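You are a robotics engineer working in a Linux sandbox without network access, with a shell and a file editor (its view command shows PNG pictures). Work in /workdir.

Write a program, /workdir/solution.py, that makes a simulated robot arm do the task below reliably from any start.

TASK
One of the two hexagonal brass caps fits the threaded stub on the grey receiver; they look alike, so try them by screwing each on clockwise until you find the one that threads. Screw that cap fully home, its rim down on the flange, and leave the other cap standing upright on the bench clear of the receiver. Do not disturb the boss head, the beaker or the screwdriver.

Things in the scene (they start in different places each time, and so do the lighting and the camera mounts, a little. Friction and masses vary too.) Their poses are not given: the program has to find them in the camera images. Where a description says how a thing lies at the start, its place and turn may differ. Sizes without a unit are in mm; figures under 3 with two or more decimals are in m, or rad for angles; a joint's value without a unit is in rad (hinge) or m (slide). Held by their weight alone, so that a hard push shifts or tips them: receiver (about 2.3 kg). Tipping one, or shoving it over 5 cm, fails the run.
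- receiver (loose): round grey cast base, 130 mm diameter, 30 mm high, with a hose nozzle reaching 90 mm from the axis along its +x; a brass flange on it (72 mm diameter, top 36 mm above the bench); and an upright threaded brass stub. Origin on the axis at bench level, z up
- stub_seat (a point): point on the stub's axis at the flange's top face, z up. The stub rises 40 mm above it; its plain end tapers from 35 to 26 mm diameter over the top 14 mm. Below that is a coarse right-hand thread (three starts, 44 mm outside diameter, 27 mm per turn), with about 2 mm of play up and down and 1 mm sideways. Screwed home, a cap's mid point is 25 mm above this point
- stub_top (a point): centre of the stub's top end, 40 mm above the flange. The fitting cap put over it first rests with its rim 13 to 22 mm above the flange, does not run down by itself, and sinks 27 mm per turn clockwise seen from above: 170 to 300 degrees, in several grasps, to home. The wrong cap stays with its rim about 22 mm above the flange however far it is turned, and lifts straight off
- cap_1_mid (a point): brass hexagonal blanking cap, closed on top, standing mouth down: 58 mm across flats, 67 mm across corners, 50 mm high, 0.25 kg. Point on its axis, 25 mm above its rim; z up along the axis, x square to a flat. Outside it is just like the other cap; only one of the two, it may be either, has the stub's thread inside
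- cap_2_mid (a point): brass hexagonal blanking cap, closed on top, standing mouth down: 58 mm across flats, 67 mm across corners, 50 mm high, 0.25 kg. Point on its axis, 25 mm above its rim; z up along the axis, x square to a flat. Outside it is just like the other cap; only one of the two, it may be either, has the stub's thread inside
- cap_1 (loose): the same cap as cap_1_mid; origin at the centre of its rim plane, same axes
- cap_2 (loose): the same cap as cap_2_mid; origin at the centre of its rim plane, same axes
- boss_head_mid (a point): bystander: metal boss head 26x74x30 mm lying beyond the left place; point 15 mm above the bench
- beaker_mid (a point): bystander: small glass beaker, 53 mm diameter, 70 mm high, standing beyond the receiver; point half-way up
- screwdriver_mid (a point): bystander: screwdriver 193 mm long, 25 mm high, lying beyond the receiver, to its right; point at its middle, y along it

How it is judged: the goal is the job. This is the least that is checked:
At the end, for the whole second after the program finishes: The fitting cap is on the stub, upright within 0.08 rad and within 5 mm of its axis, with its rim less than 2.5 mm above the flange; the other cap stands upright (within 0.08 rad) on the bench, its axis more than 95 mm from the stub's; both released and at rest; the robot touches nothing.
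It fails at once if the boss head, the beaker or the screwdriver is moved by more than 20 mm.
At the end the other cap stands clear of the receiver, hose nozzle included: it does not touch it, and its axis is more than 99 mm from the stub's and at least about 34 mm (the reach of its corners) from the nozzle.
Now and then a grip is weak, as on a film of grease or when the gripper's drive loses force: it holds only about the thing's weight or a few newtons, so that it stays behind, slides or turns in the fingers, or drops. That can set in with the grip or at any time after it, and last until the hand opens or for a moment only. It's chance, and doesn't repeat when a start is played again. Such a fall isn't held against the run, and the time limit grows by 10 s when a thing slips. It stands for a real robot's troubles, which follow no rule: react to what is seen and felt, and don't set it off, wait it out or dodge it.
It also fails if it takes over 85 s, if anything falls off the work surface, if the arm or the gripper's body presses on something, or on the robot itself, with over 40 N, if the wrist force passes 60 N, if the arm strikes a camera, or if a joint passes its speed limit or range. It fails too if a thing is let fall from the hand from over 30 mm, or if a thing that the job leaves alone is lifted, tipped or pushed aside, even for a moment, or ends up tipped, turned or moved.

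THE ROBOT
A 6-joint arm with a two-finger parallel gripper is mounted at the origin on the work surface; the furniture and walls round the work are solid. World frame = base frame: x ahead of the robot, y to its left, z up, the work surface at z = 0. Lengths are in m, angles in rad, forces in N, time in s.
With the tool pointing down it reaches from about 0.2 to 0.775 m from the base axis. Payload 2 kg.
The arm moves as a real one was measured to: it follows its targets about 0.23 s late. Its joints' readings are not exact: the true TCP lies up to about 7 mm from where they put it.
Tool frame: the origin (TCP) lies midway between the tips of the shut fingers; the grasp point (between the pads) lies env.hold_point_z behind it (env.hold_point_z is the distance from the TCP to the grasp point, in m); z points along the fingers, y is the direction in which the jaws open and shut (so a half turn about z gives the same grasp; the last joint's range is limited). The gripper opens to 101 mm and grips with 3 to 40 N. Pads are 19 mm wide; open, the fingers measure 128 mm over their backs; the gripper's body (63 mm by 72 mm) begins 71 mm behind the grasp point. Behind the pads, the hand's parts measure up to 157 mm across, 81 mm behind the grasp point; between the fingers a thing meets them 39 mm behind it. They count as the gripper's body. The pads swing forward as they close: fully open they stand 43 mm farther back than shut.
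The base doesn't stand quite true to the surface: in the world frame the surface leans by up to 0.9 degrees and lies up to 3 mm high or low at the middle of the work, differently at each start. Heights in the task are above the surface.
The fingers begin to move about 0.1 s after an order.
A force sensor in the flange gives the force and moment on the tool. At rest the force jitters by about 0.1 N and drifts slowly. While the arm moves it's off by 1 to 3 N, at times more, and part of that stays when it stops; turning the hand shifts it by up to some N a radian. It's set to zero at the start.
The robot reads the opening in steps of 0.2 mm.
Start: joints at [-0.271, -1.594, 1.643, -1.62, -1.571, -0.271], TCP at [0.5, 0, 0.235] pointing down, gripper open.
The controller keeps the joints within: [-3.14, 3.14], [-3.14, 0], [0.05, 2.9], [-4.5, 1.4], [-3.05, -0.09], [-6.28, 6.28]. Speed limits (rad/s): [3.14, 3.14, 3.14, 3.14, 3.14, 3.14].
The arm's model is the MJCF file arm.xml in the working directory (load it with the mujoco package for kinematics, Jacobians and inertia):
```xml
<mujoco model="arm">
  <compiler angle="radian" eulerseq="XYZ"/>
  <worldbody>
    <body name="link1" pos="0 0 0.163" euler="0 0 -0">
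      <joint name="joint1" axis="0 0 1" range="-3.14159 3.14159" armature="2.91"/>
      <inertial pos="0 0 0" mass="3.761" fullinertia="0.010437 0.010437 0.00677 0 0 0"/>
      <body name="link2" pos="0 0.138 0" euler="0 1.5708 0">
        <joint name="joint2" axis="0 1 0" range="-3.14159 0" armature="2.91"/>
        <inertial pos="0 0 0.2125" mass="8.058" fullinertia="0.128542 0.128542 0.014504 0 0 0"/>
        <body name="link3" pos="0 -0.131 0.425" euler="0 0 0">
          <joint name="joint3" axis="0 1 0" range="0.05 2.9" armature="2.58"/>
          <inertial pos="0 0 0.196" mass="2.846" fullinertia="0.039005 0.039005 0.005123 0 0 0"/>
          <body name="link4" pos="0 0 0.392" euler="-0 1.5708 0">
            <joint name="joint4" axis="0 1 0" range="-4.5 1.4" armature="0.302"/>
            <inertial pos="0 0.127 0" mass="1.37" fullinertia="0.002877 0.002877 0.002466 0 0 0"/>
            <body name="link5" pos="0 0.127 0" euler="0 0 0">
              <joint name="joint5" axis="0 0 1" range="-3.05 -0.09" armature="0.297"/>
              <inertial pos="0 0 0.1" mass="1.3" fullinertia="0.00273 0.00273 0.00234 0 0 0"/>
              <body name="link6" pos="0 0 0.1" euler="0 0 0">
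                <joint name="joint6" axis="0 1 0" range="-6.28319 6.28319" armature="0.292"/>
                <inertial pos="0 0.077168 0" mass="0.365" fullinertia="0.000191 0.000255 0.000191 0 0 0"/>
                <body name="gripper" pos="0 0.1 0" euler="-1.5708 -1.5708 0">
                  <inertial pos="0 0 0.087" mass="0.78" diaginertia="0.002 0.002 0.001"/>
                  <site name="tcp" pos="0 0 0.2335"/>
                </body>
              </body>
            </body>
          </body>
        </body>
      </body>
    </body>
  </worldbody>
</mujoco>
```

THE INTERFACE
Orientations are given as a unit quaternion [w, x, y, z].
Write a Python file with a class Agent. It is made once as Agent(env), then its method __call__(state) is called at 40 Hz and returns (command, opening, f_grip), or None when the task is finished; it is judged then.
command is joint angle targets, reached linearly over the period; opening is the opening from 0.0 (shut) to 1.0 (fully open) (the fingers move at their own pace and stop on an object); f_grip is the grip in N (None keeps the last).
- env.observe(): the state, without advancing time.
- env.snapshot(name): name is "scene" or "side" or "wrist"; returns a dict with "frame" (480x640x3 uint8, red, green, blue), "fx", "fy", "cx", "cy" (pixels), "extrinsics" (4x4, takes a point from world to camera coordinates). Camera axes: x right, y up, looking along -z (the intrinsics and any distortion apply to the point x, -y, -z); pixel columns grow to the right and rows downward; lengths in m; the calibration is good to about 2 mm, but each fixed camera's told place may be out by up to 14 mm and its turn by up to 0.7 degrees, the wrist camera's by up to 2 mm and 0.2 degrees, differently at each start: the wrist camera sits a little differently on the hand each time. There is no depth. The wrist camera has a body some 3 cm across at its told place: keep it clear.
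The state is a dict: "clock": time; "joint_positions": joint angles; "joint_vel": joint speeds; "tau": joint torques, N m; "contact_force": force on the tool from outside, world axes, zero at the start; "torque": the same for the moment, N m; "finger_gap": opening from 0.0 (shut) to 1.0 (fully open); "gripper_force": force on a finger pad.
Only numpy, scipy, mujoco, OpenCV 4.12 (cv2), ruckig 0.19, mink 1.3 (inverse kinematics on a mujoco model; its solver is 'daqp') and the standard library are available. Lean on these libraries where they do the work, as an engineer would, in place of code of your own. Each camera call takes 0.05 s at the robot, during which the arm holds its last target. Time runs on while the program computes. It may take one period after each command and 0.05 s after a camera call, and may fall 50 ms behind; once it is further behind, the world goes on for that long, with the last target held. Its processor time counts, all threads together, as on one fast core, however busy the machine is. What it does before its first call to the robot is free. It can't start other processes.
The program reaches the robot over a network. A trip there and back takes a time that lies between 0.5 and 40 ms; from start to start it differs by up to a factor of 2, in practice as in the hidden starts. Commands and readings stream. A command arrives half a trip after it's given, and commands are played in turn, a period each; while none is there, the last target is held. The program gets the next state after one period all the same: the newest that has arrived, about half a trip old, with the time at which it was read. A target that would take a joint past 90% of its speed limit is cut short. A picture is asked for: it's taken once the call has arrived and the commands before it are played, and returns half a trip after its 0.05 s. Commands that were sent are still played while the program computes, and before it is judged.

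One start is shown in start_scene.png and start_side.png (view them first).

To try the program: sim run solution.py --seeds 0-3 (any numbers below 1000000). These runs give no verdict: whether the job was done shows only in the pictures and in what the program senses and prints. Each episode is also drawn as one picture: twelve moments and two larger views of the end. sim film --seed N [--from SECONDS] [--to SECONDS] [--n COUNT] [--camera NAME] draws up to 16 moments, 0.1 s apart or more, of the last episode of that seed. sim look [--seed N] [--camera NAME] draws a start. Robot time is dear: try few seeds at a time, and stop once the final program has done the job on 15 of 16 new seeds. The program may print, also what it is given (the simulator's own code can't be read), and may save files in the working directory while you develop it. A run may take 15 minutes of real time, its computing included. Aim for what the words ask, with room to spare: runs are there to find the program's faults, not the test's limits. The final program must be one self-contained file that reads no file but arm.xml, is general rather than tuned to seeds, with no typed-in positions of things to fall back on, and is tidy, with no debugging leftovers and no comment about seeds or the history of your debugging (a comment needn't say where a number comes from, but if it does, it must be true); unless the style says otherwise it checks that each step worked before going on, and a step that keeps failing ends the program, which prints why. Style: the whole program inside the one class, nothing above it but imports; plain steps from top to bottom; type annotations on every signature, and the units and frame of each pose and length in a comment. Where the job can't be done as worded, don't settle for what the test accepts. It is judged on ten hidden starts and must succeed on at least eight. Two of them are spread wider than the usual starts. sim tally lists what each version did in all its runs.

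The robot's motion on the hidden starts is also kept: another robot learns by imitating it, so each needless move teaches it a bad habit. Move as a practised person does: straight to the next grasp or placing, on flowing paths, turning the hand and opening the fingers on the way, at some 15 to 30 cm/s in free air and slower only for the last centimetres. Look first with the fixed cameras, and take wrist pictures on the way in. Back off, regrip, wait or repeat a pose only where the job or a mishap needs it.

View /workdir/start_scene.png

View /workdir/start_side.png

```bash
cd /workdir; ls -la; sim --help; cat arm.xml | head -5; nproc; python -c "import sys; print(sys.version)"; python -c "import matplotlib; print('mpl')"
```

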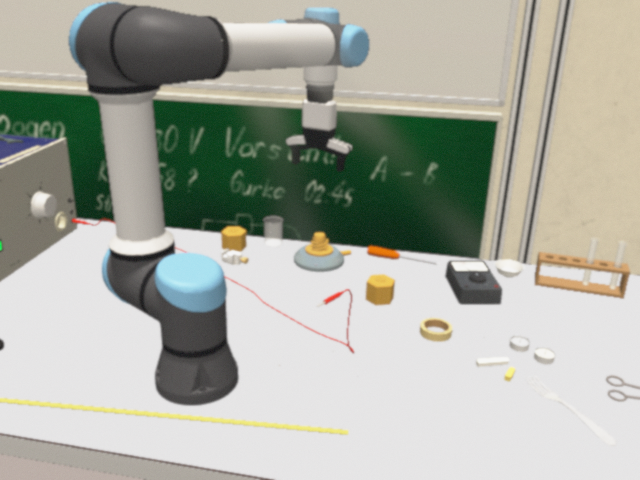

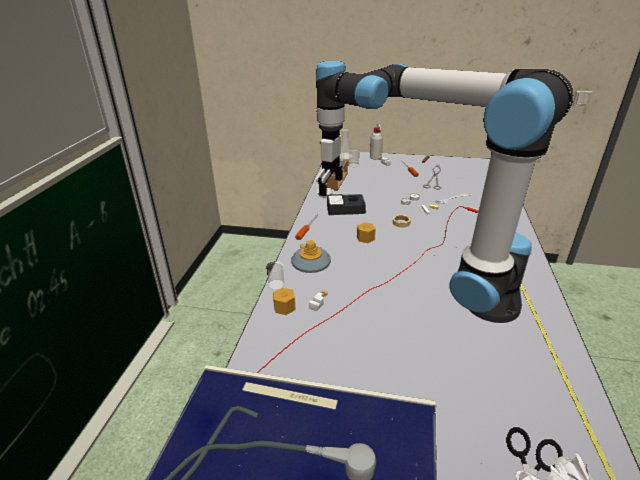

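```text
total 852
drwxr-xr-x  3 agent agent   4096 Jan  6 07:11 .
drwxr-xr-x 23 root  root    4096 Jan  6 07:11 ..
-rw-r--r--  1 agent agent   1909 Jan  1  1970 arm.xml
drwxr-xr-x  2 agent agent   4096 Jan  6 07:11 pics
-rw-r--r--  1 agent agent 410220 Jan  1  1970 start_scene.png
-rw-r--r--  1 agent agent 438763 Jan  1  1970 start_side.png
usage: sim [-h] {run,look,film,tally} ...

positional arguments:
  {run,look,film,tally}

options:
  -h, --help            show this help message and exit
<mujoco model="arm">
  <compiler angle="radian" eulerseq="XYZ"/>
  <worldbody>
    <body name="link1" pos="0 0 0.163" euler="0 0 -0">
      <joint name="joint1" axis="0 0 1" range="-3.14159 3.14159" armature="2.91"/>
4
3.13.15 (main, Aug  5 2026, 12:25:43) [GCC 15.3.0]
Traceback (most recent call last):
  File "<string>", line 1, in <module>
    import matplotlib; print('mpl')
    ^^^^^^^^^^^^^^^^^
ModuleNotFoundError: No module named 'matplotlib'
```

```bash
cd /workdir; sim run --help; sim look --help; sim film --help; sim tally --help; ls pics; for s in 1 2 3; do sim look --seed $s; done; sim look --seed 1 --camera wrist
```

```text
usage: sim run [-h] [--seeds SEEDS] [--film] program

positional arguments:
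  program

options:
  -h, --help     show this help message and exit
  --seeds SEEDS
  --film
usage: sim look [-h] [--seed SEED] [--camera CAMERA]

options:
  -h, --help       show this help message and exit
  --seed SEED
  --camera CAMERA
usage: sim film [-h] [--seed SEED] [--from START] [--to STOP] [--n N]
                [--camera CAMERA]

options:
  -h, --help       show this help message and exit
  --seed SEED
  --from START
  --to STOP
  --n N
  --camera CAMERA
usage: sim tally [-h] [program]

positional arguments:
  program

options:
  -h, --help  show this help message and exit
picture: /workdir/pics/look_1.png
picture: /workdir/pics/look_2.png
picture: /workdir/pics/look_3.png
picture: /workdir/pics/look_4.png
```

View /workdir/pics/look_1.png

View /workdir/pics/look_2.png

View /workdir/pics/look_4.png

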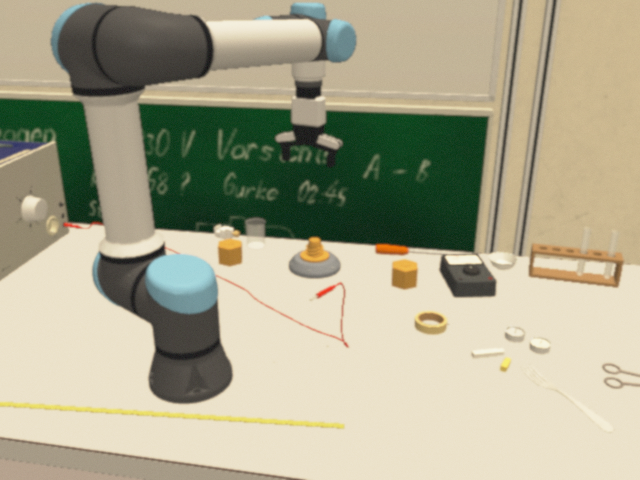

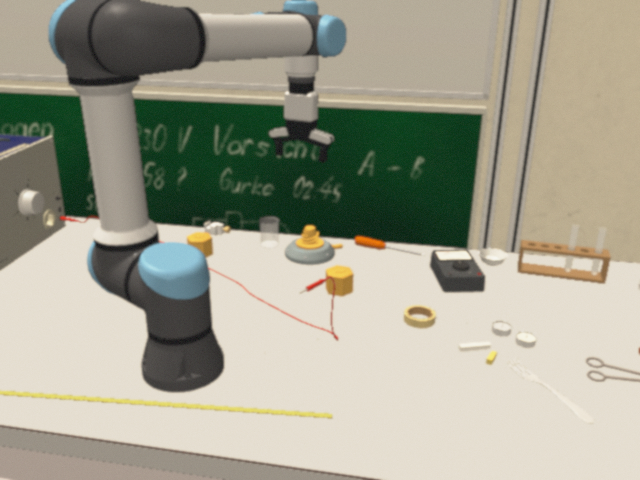

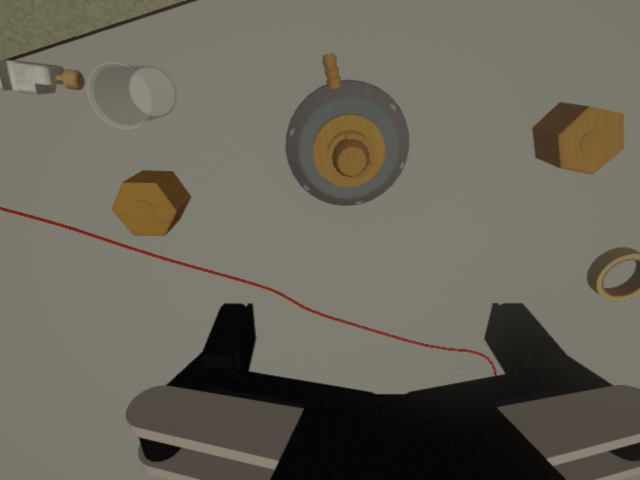

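```bash
cd /workdir; mkdir -p dev/data; cat > dev/capture.py <<'E'
import pickle, glob, numpy as np
class Agent:
    def __init__(self, env):
        self.env=env
    def __call__(self, s):
        d={n:self.env.snapshot(n) for n in ("scene","side","wrist")}
        d['state']=s; d['hold']=self.env.hold_point_z
        k=len(glob.glob('/workdir/dev/data/start_*.pkl'))
        pickle.dump(d,open(f'/workdir/dev/data/start_{k:03d}.pkl','wb'))
        if k==0:
            print(s, self.env.hold_point_z, [a for a in dir(self.env) if not a.startswith('_')])
            for n in ("scene","side","wrist"): print(n,{k:v for k,v in d[n].items() if k!='frame'})
        return None
E
time sim run dev/capture.py --seeds 0-0; ls dev/data
```

```text
seed 0: ran (1.5 s)
  peaks (forces smoothed over 0.04 s; joint_speed as a share of its limit): {'wrist_N': 0.02, 'joint_speed': 0.0}
  printed:
    {'clock': 0.0, 'joint_positions': array([-0.271308, -1.5939  ,  1.643412, -1.6203  , -1.5708  , -0.27132 ]), 'joint_vel': array([ 3.87470524e-04, -2.56360081e-04, -1.07459178e-03, -5.38697810e-04,
           -1.63929683e-03,  6.69489528e-05]), 'tau': array([-2.01743500e-01, -2.13943286e+01, -2.24969939e+01, -2.40464720e+00,
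           -9.59480261e-03,  5.84990731e-03]), 'contact_force': array([0., 0., 0.]), 'torque': array([-3.00795041e-05, -4.23228232e-04,  2.56015159e-04]), 'gripper_force': 0.0, 'finger_gap': 0.9995039682539683} 0.015 ['Unreachable', 'hold_point_z', 'observe', 'snapshot']
    scene {'fx': 645.5681691834302, 'fy': 645.5681691834302, 'cx': 307.99110787368295, 'cy': 234.30044340610206, 'extrinsics': array([[ 0.42220707, -0.90543942, -0.0438251 , -0.22103412],
           [ 0.36510992,  0.12560245,  0.92245258, -0.26046411],
           [-0.82972039, -0.40546699,  0.38361516, -1.19951612],
           [ 0.        ,  0.        ,  0.        ,  1.        ]])}
    side {'fx': 440.25516865152997, 'fy': 440.25516865152997, 'cx': 314.27154089538584, 'cy': 236.595048884395, 'extrinsics': array([[-0.90688437, -0.42121049, -0.01193557,  0.48042449],
           [ 0.21831048, -0.49388197,  0.84167757, -0.1657043 ],
           [-0.36041819,  0.76069857,  0.53984851, -1.25518591],
           [ 0.        ,  0.        ,  0.        ,  1.        ]])}
    wrist {'fx': 371.0434271773124, 'fy': 371.0434271773124, 'cx': 318.2888479772571, 'cy': 240.47502954344398, 'extrinsics': array([[-5.12417152e-04, -9.99999811e-01,  3.39378878e-04,
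             2.41568643e-02],
           [ 9.02182432e-01, -6.08686389e-04, -4.31354250e-01,
            -3.65203519e-01],
           [ 4.31354376e-01,  8.51483446e-05,  9.02182573e-01,
            -6.26770899e-01],
           [ 0.00000000e+00,  0.00000000e+00,  0.00000000e+00,
             1.00000000e+00]])}
1 run
start_000.pkl

real	0m2.432s
user	0m0.019s
sys	0m0.005s
```

```bash
cd /workdir; sim run dev/capture.py --seeds 1-23 | tail -3; cat > dev/mont.py <<'E'
import pickle,glob,cv2,numpy as np,sys
fs=sorted(glob.glob('dev/data/start_*.pkl'))
for cam in ('wrist','scene','side'):
  for j in range(0,len(fs),12):
    ims=[pickle.load(open(f,'rb'))[cam]['frame'][:,:,::-1] for f in fs[j:j+12]]
    if cam=='wrist': ims=[i[:360] for i in ims]
    elif cam=='scene': ims=[cv2.resize(i[180:360,140:500],None,fx=1.77,fy=1.77) for i in ims]
    else: ims=[cv2.resize(i[180:360,200:440],None,fx=2,fy=2) for i in ims]
    cv2.imwrite(f'dev/m_{cam}_{j//12}.png',np.vstack([np.hstack(ims[r*3:r*3+3]) for r in range(4)]))
E
python dev/mont.py
```

View /workdir/dev/m_wrist_0.png

View /workdir/dev/m_wrist_1.png

View /workdir/dev/m_scene_0.png

View /workdir/dev/m_side_0.png

```text
seed 23: ran (1.51 s)
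  peaks (forces smoothed over 0.04 s; joint_speed as a share of its limit): {'wrist_N': 0.02, 'joint_speed': 0.0}
23 run
```

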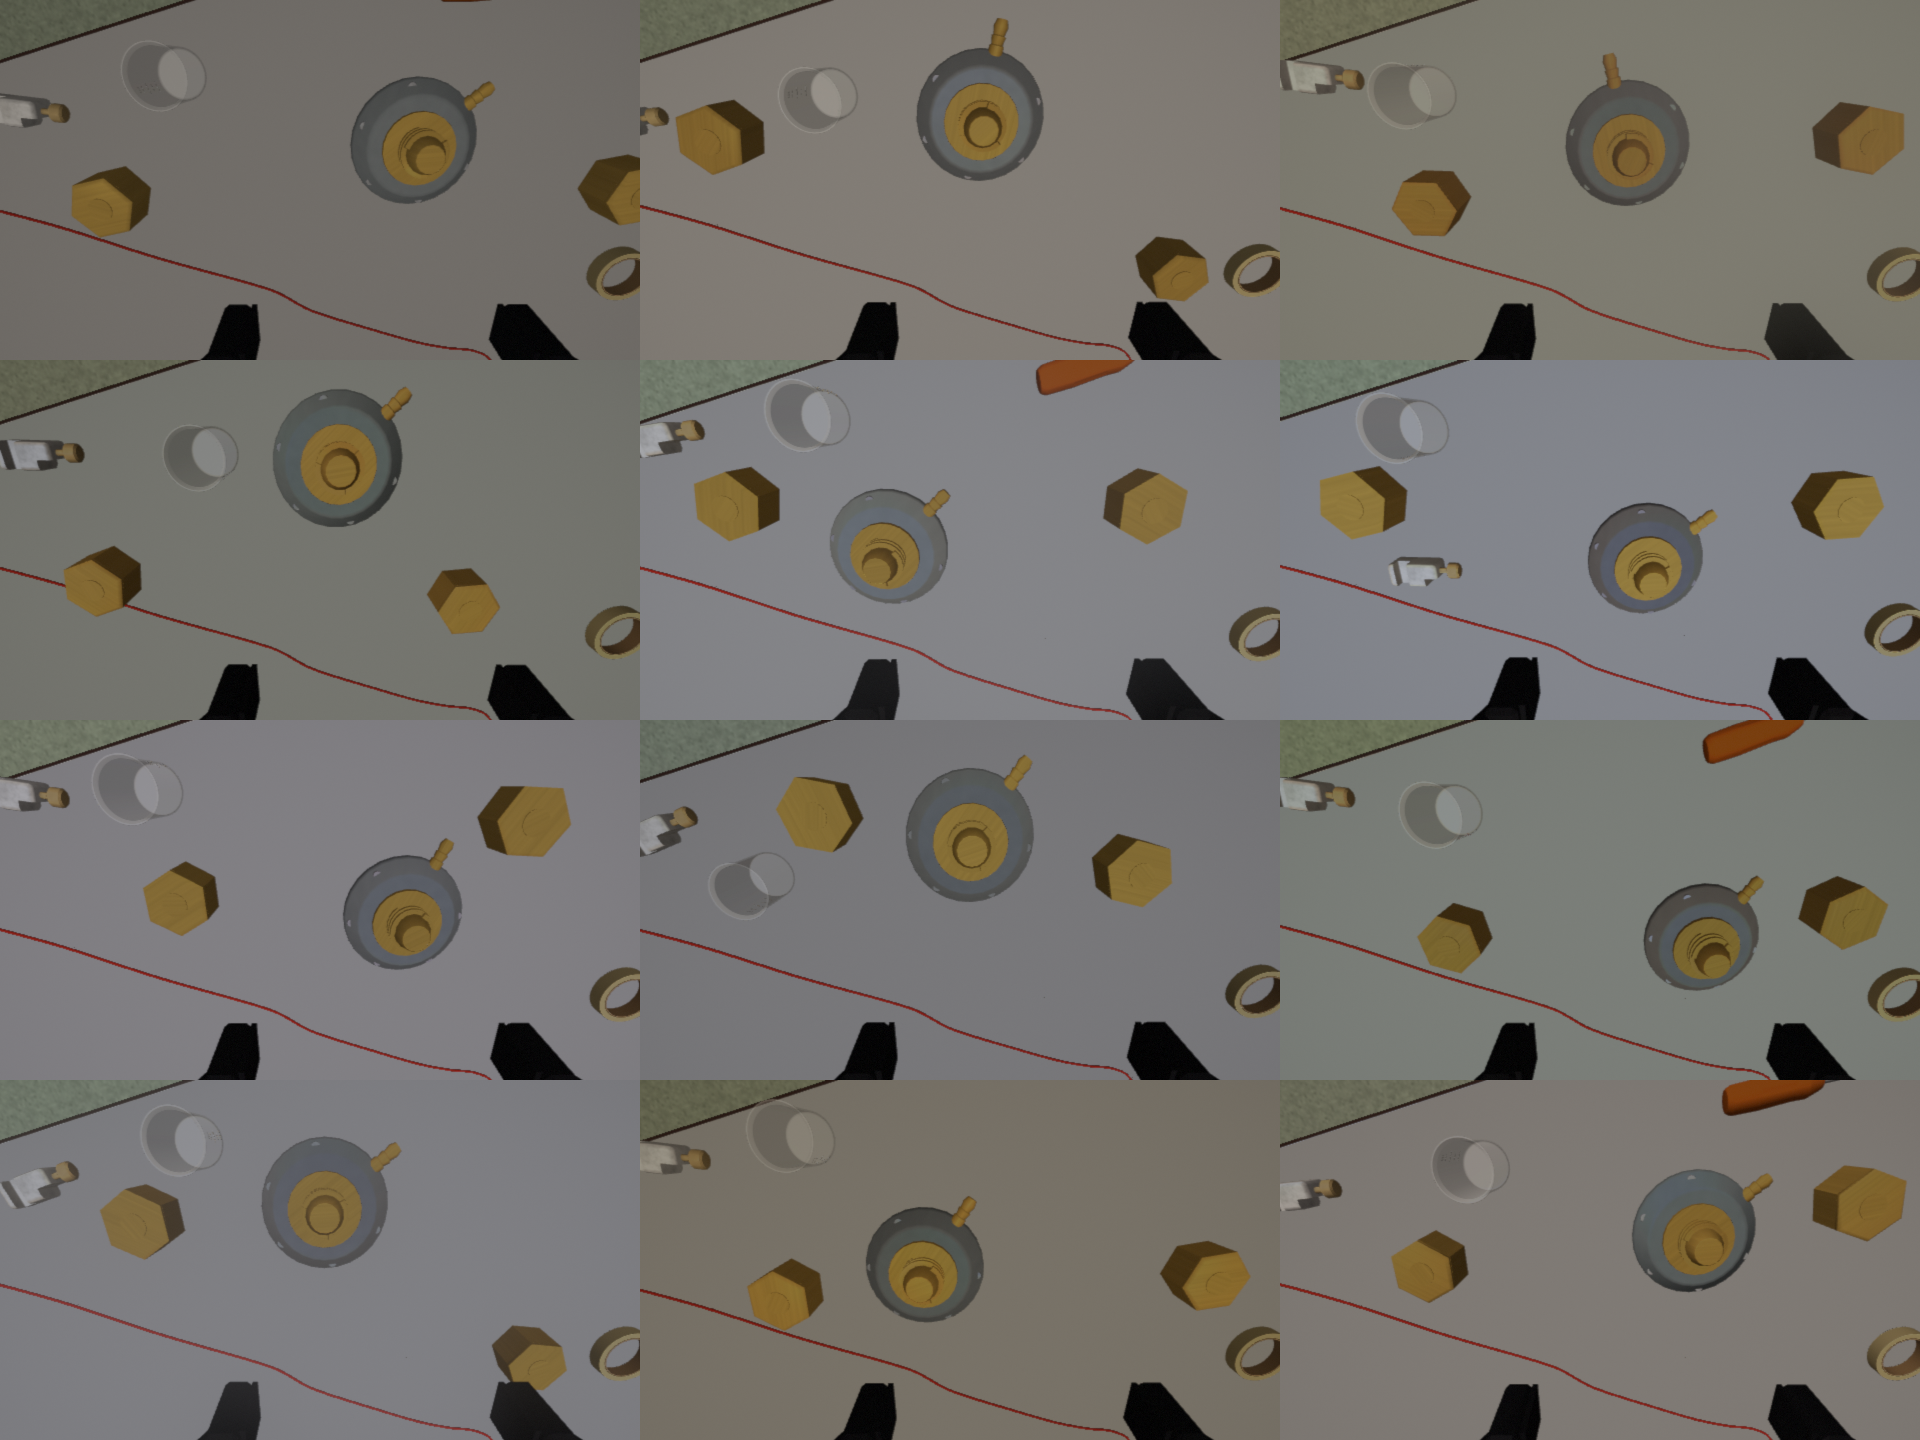

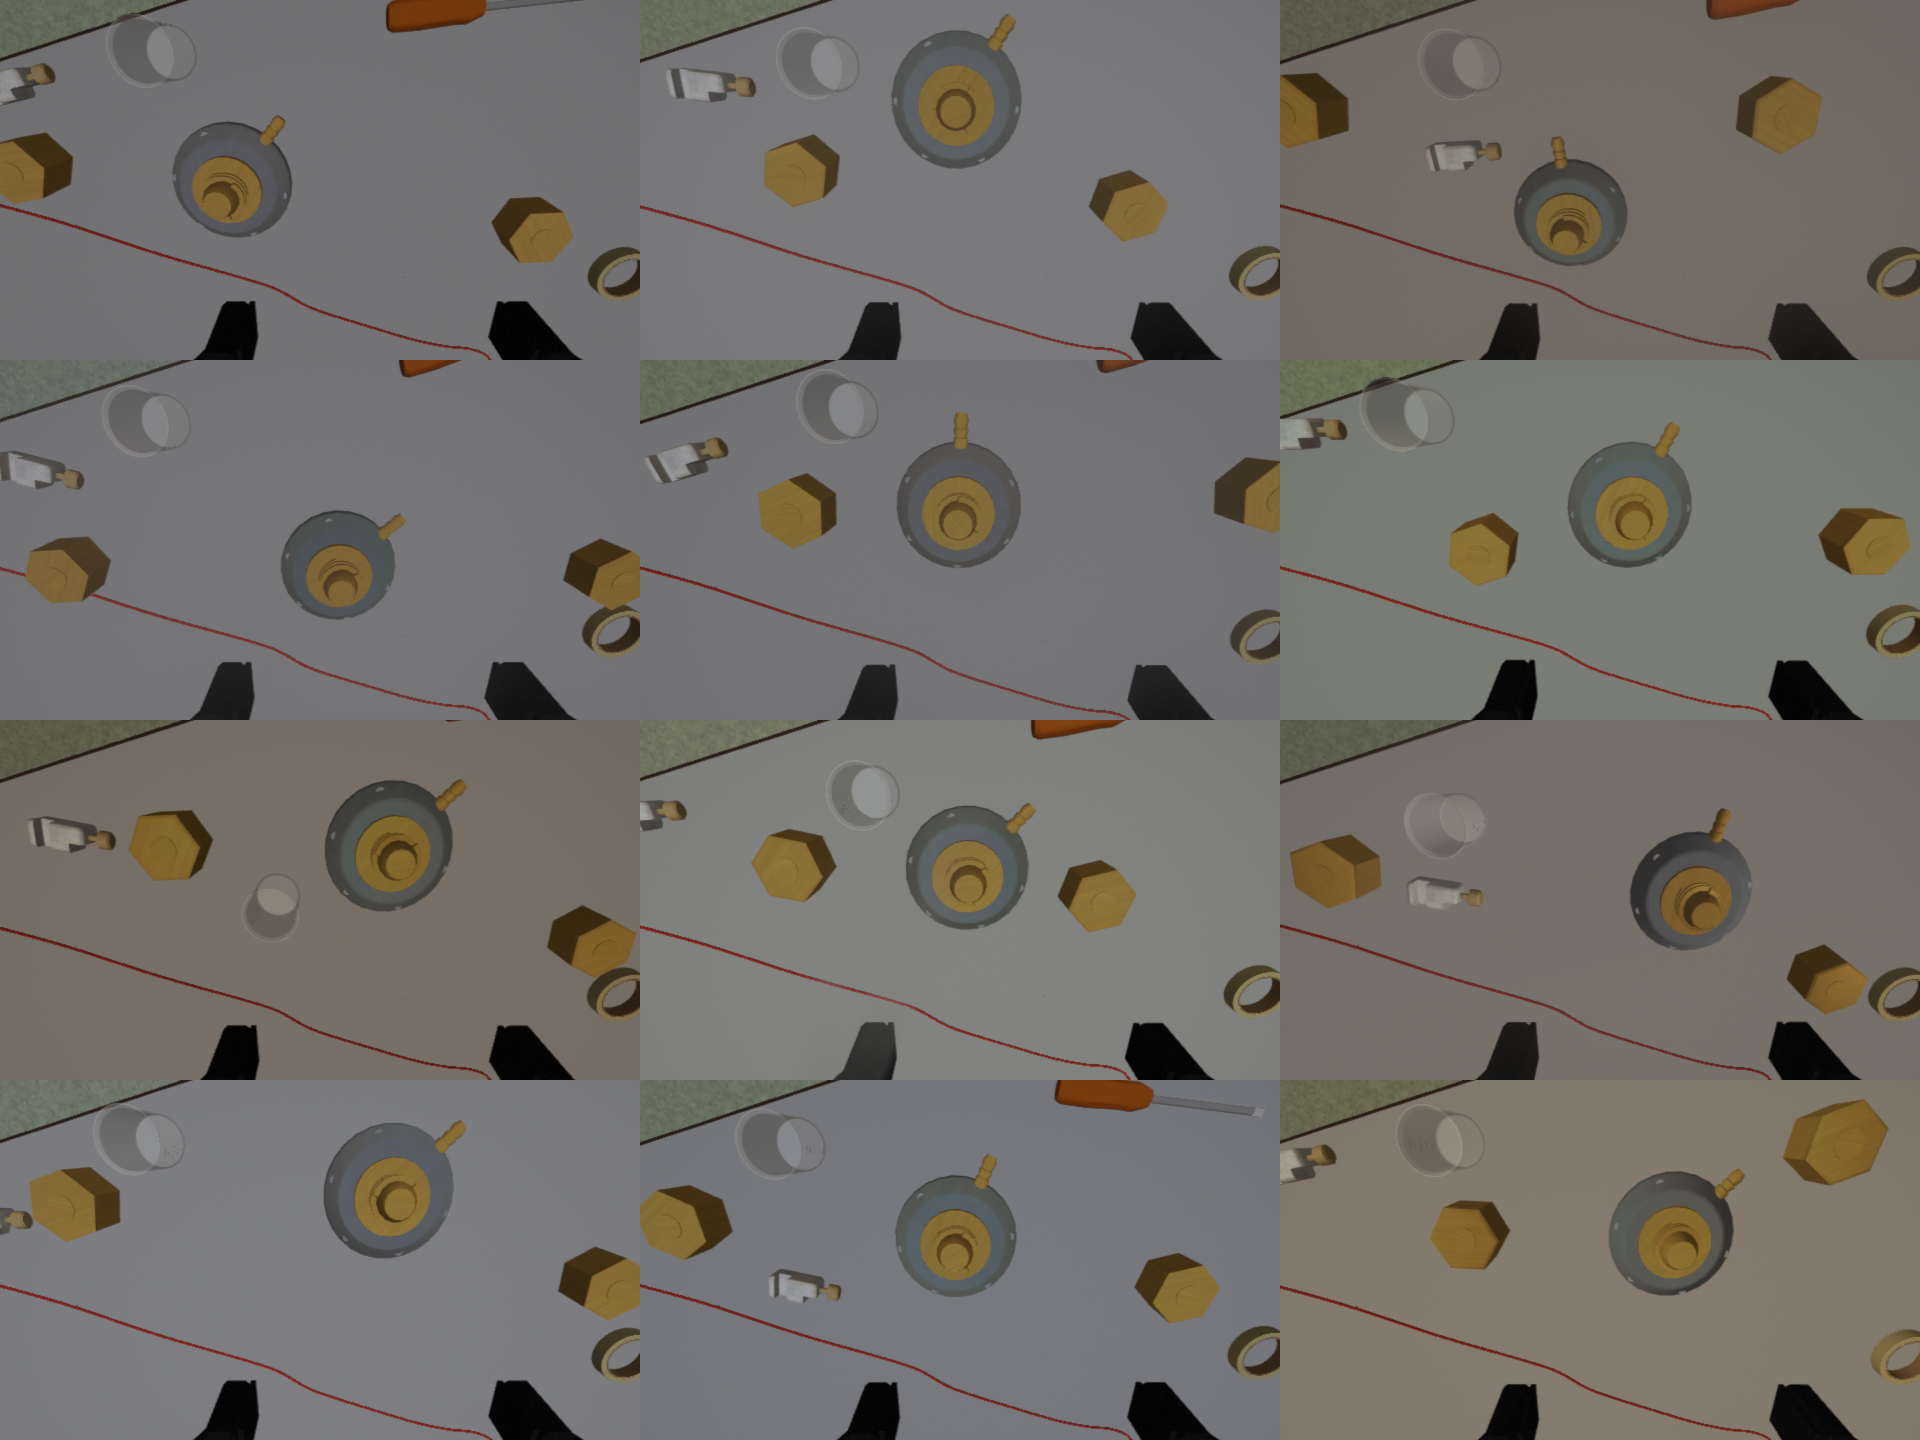

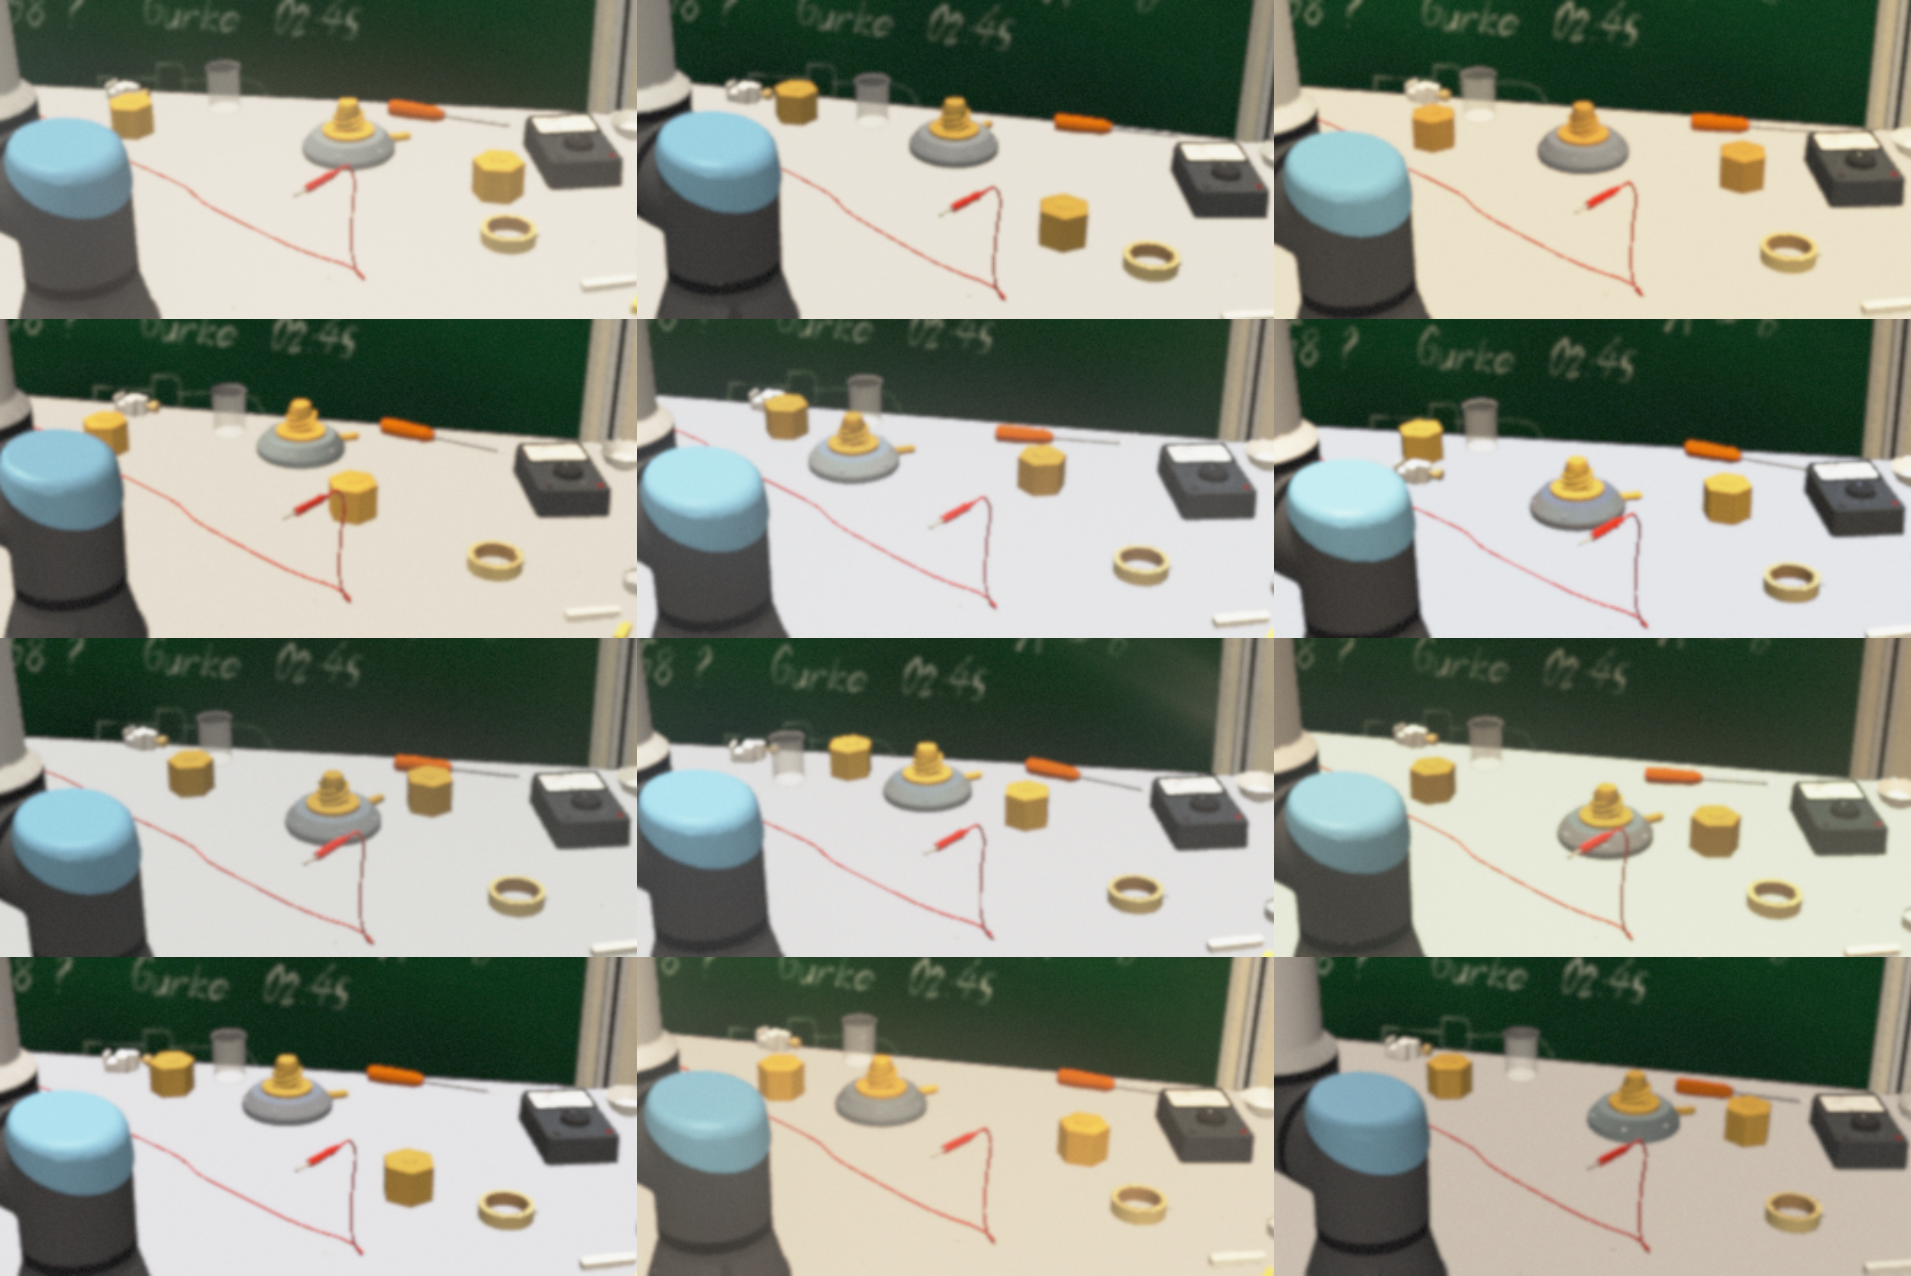

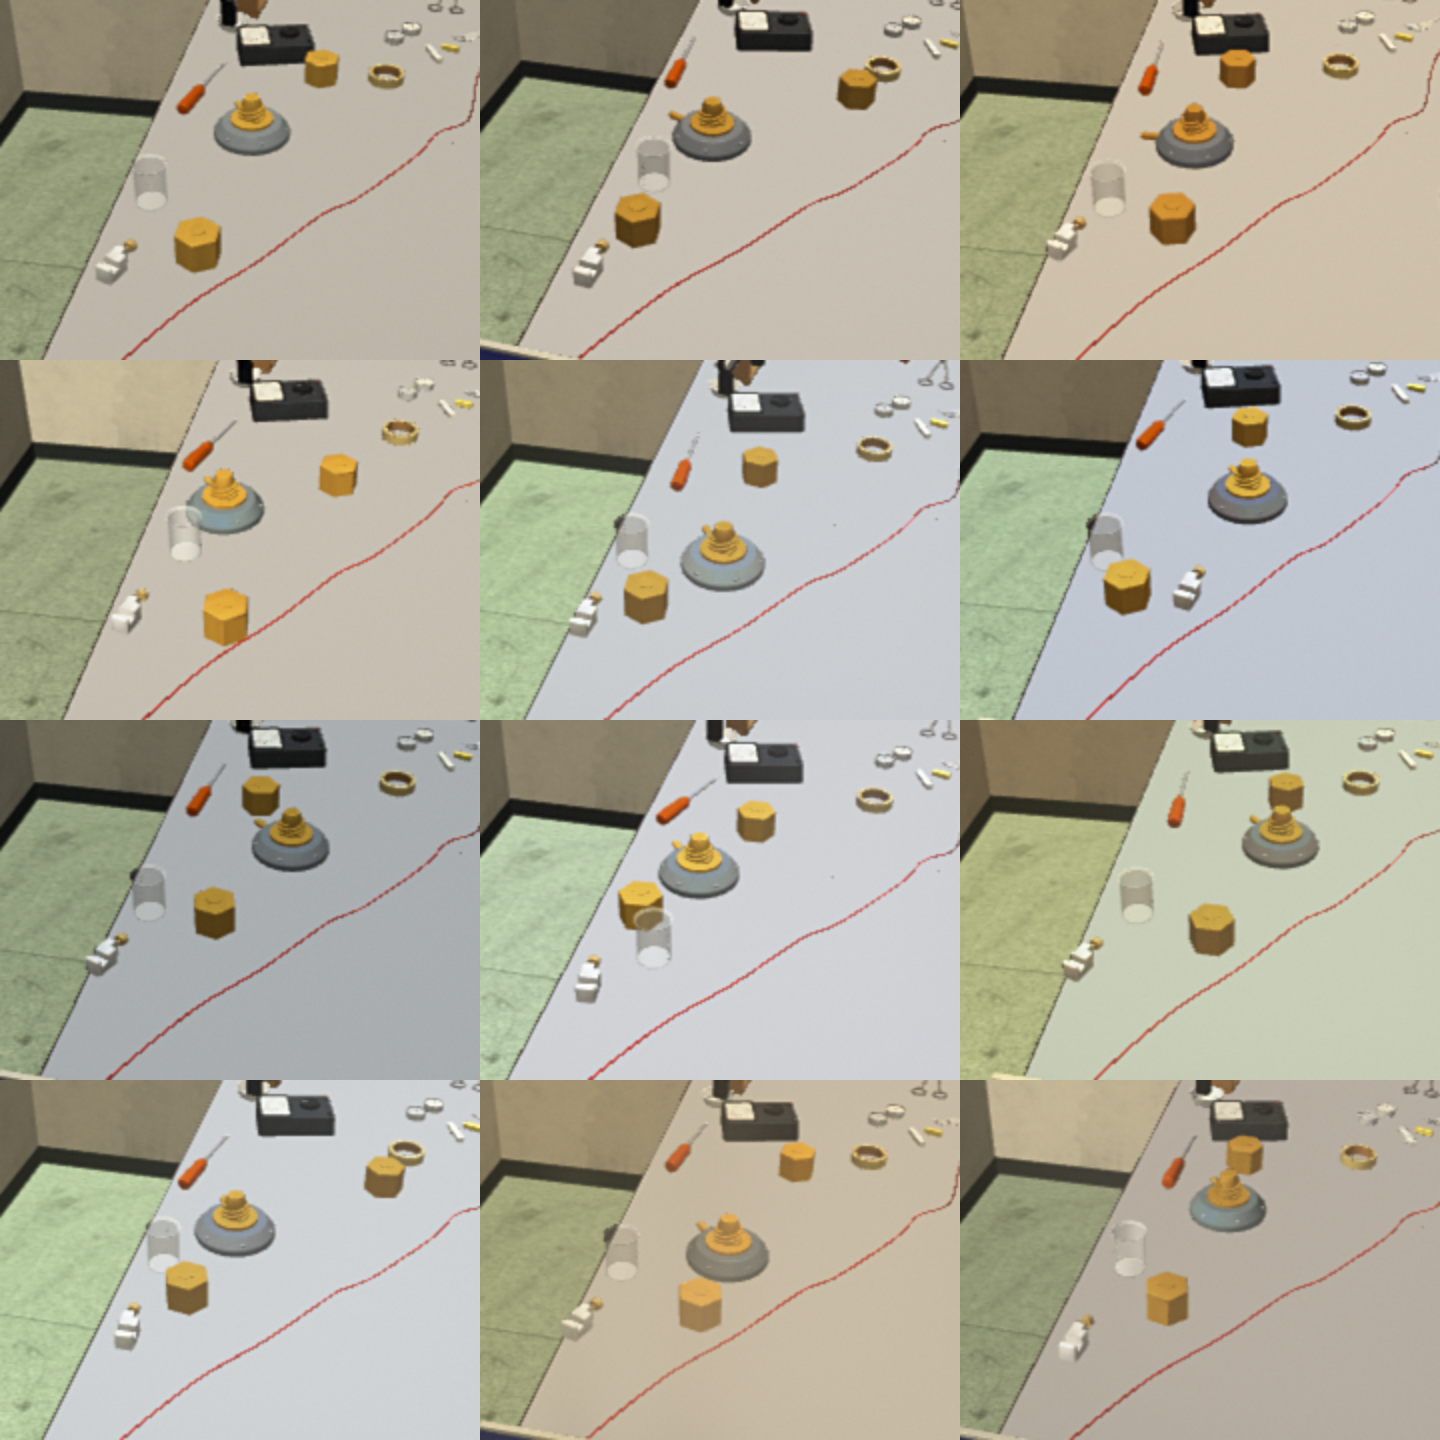

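```bash
cd /workdir; cat > dev/geo.py <<'E'
import pickle,glob,cv2,numpy as np,mujoco
np.set_printoptions(precision=4,suppress=True,linewidth=160)
m=mujoco.MjModel.from_xml_path('arm.xml'); d=mujoco.MjData(m)
def fk(q):
    d.qpos[:]=q; mujoco.mj_kinematics(m,d); T=np.eye(4); T[:3,:3]=d.site_xmat[0].reshape(3,3); T[:3,3]=d.site_xpos[0]; return T
D=[pickle.load(open(f,'rb')) for f in sorted(glob.glob('dev/data/start_*.pkl'))]
print(fk(D[0]['state']['joint_positions']))
for x in D[:8]:
    T=fk(x['state']['joint_positions']); C=np.linalg.inv(T)@np.linalg.inv(x['wrist']['extrinsics'])
    print(T[:3,3],C[:3,3],C[:3,2],x['wrist']['fx'],x['wrist']['cx'],np.linalg.inv(x['scene']['extrinsics'])[:3,3],np.linalg.inv(x['side']['extrinsics'])[:3,3])
print(C)
def ray(s,u,v):
    T=np.linalg.inv(s['extrinsics']); r=T[:3,:3]@np.array([(u-s['cx'])/s['fx'],-(v-s['cy'])/s['fy'],-1]); return T[:3,3],r/np.linalg.norm(r)
def tri(a,b):
    A=sum(np.eye(3)-np.outer(r,r) for o,r in(a,b)); B=sum((np.eye(3)-np.outer(r,r))@o for o,r in(a,b)); return np.linalg.solve(A,B)
x=D[5]
for cam in ('scene','side','wrist'): cv2.imwrite(f'dev/t_{cam}.png',x[cam]['frame'][:,:,::-1])
out=[]
for k in (2,11,18,23):
  row=[]
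  for cam in ('scene','side','wrist'):
    f=D[k][cam]['frame']; h=cv2.cvtColor(f,cv2.COLOR_RGB2HSV)
    vis=np.dstack([h[...,1]]*3); vis[(h[...,0]<12)|(h[...,0]>30)]//=np.array([1,3,3],np.uint8)
    row.append(vis)
  out.append(np.hstack(row))
cv2.imwrite('dev/t.png',np.vstack(out))
for k in range(24):
    f=D[k]['wrist']['frame']; h=cv2.cvtColor(f,cv2.COLOR_RGB2HSV); mk=(h[...,1]>110)&(h[...,2]>30)&(h[...,0]>11)&(h[...,0]<35); mk=cv2.erode(mk.astype(np.uint8),np.ones((5,5)))>0
    print(k,np.percentile(h[mk],[2,50,98],axis=0).T.ravel(),np.median(h[250:300,250:400].reshape(-1,3),0))
E
python dev/geo.py
```

View /workdir/dev/t.png

```text
[[ 1.     0.    -0.     0.5  ]
 [ 0.    -1.    -0.     0.   ]
 [-0.     0.    -1.     0.235]
 [ 0.     0.     0.     1.   ]]
[0.5   0.    0.235] [ 0.0999 -0.024  -0.1729] [ 0.4313 -0.0001 -0.9022] 371.0434271773124 318.2888479772571 [-0.8068 -0.6538  0.6907] [0.0195 1.0753 0.8228]
[0.5   0.    0.235] [ 0.0999 -0.024  -0.1729] [ 0.4314 -0.0001 -0.9022] 371.0434271773124 318.2888479772571 [-0.8123 -0.6313  0.6736] [0.0064 1.0838 0.8244]
[0.5   0.    0.235] [ 0.0999 -0.024  -0.1729] [ 0.4314 -0.0001 -0.9022] 371.0434271773124 318.2888479772571 [-0.7787 -0.6267  0.7051] [0.0475 1.087  0.8404]
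[0.5   0.    0.235] [ 0.0999 -0.024  -0.1729] [ 0.4313 -0.0001 -0.9022] 371.0434271773124 318.2888479772571 [-0.8161 -0.649   0.6829] [0.0422 1.0775 0.841 ]
[0.5   0.    0.235] [ 0.0999 -0.024  -0.1729] [ 0.4313 -0.0001 -0.9022] 371.0434271773124 318.2888479772571 [-0.7906 -0.6174  0.7332] [0.0341 1.0871 0.8413]
[0.5   0.    0.235] [ 0.0999 -0.024  -0.1729] [ 0.4314 -0.0001 -0.9022] 371.0434271773124 318.2888479772571 [-0.798  -0.6238  0.6837] [0.0449 1.0655 0.8375]
[0.5   0.    0.235] [ 0.0999 -0.024  -0.1729] [ 0.4313 -0.0001 -0.9022] 371.0434271773124 318.2888479772571 [-0.7798 -0.6146  0.7331] [0.0277 1.0816 0.8535]
[0.5   0.    0.235] [ 0.0999 -0.024  -0.1729] [ 0.4314 -0.0001 -0.9022] 371.0434271773124 318.2888479772571 [-0.8271 -0.643   0.6704] [0.013  1.0574 0.82  ]
[[-0.0005  0.9022  0.4314  0.0999]
 [ 1.      0.0006 -0.0001 -0.024 ]
 [-0.0003  0.4314 -0.9022 -0.1729]
 [ 0.      0.      0.      1.    ]]
0 [ 17.  20.  20. 132. 163. 177.  55. 121. 132.] [ 17.  20. 113.]
1 [ 16.  19.  21. 135. 166. 183.  50. 126. 139.] [ 16.  24. 130.]
2 [ 16.  19.  20. 120. 153. 173.  69. 124. 130.] [ 25.  27. 126.]
3 [ 16.  20.  21. 139. 163. 189.  47. 130. 135.] [ 30.  13. 117.]
4 [ 12.  21.  21. 120. 150. 200.  58. 133. 138.] [114.   8. 136.]
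5 [ 17.  22.  22. 141. 149. 186.  52. 141. 147.] [111.  16. 140.]
6 [ 18.  20.  21. 149. 153. 176.  57. 128. 133.] [132.   8. 132.]
7 [ 17.  21.  22. 147. 154. 182.  50. 131. 137.] [120.   6. 122.]
8 [ 13.  22.  23. 130. 160. 228.  53. 119. 124.] [ 50.  10. 126.]
9 [ 17.  20.  21. 117. 134. 143.  75. 128. 132.] [120.   8. 131.]
10 [ 16.  20.  22. 124. 173. 190.  55. 133. 139.] [ 19.  36. 120.]
11 [ 12.  20.  21. 137. 168. 228.  50. 126. 132.] [ 15.  20. 127.]
12 [ 12.  19.  20. 151. 158. 233.  54. 124. 133.] [120.   4. 117.]
13 [ 18.  20.  21. 124. 146. 155.  67. 129. 134.] [120.   4. 124.]
14 [ 17.   20.   21.  121.1 153.  181.   55.  121.  127. ] [ 16.  29. 114.]
15 [ 14.  19.  20. 122. 146. 183.  51. 123. 128.] [130.   6. 120.]
16 [ 18.  21.  21. 121. 147. 168.  62. 129. 134.] [120.   6. 120.]
17 [ 16.  21.  22. 130. 159. 187.  58. 134. 140.] [ 41.  16. 125.]
18 [ 16.   19.   21.  120.  173.  195.   46.4 127.  133. ] [ 17.  38. 120.]
19 [ 12.  21.  21. 133. 154. 226.  57. 137. 143.] [ 40.   6. 131.]
20 [ 17.    18.    19.   145.02 166.   179.    53.   119.   141.  ] [ 16.  26. 119.]
21 [ 18.  20.  21. 152. 156. 183.  53. 134. 142.] [113.   8. 129.]
22 [ 13.  21.  21. 143. 155. 229.  60. 131. 137.] [115.  12. 126.]
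23 [ 17.   19.   21.  118.  172.5 183.   59.  130.  139. ] [ 17.  44. 133.]
```

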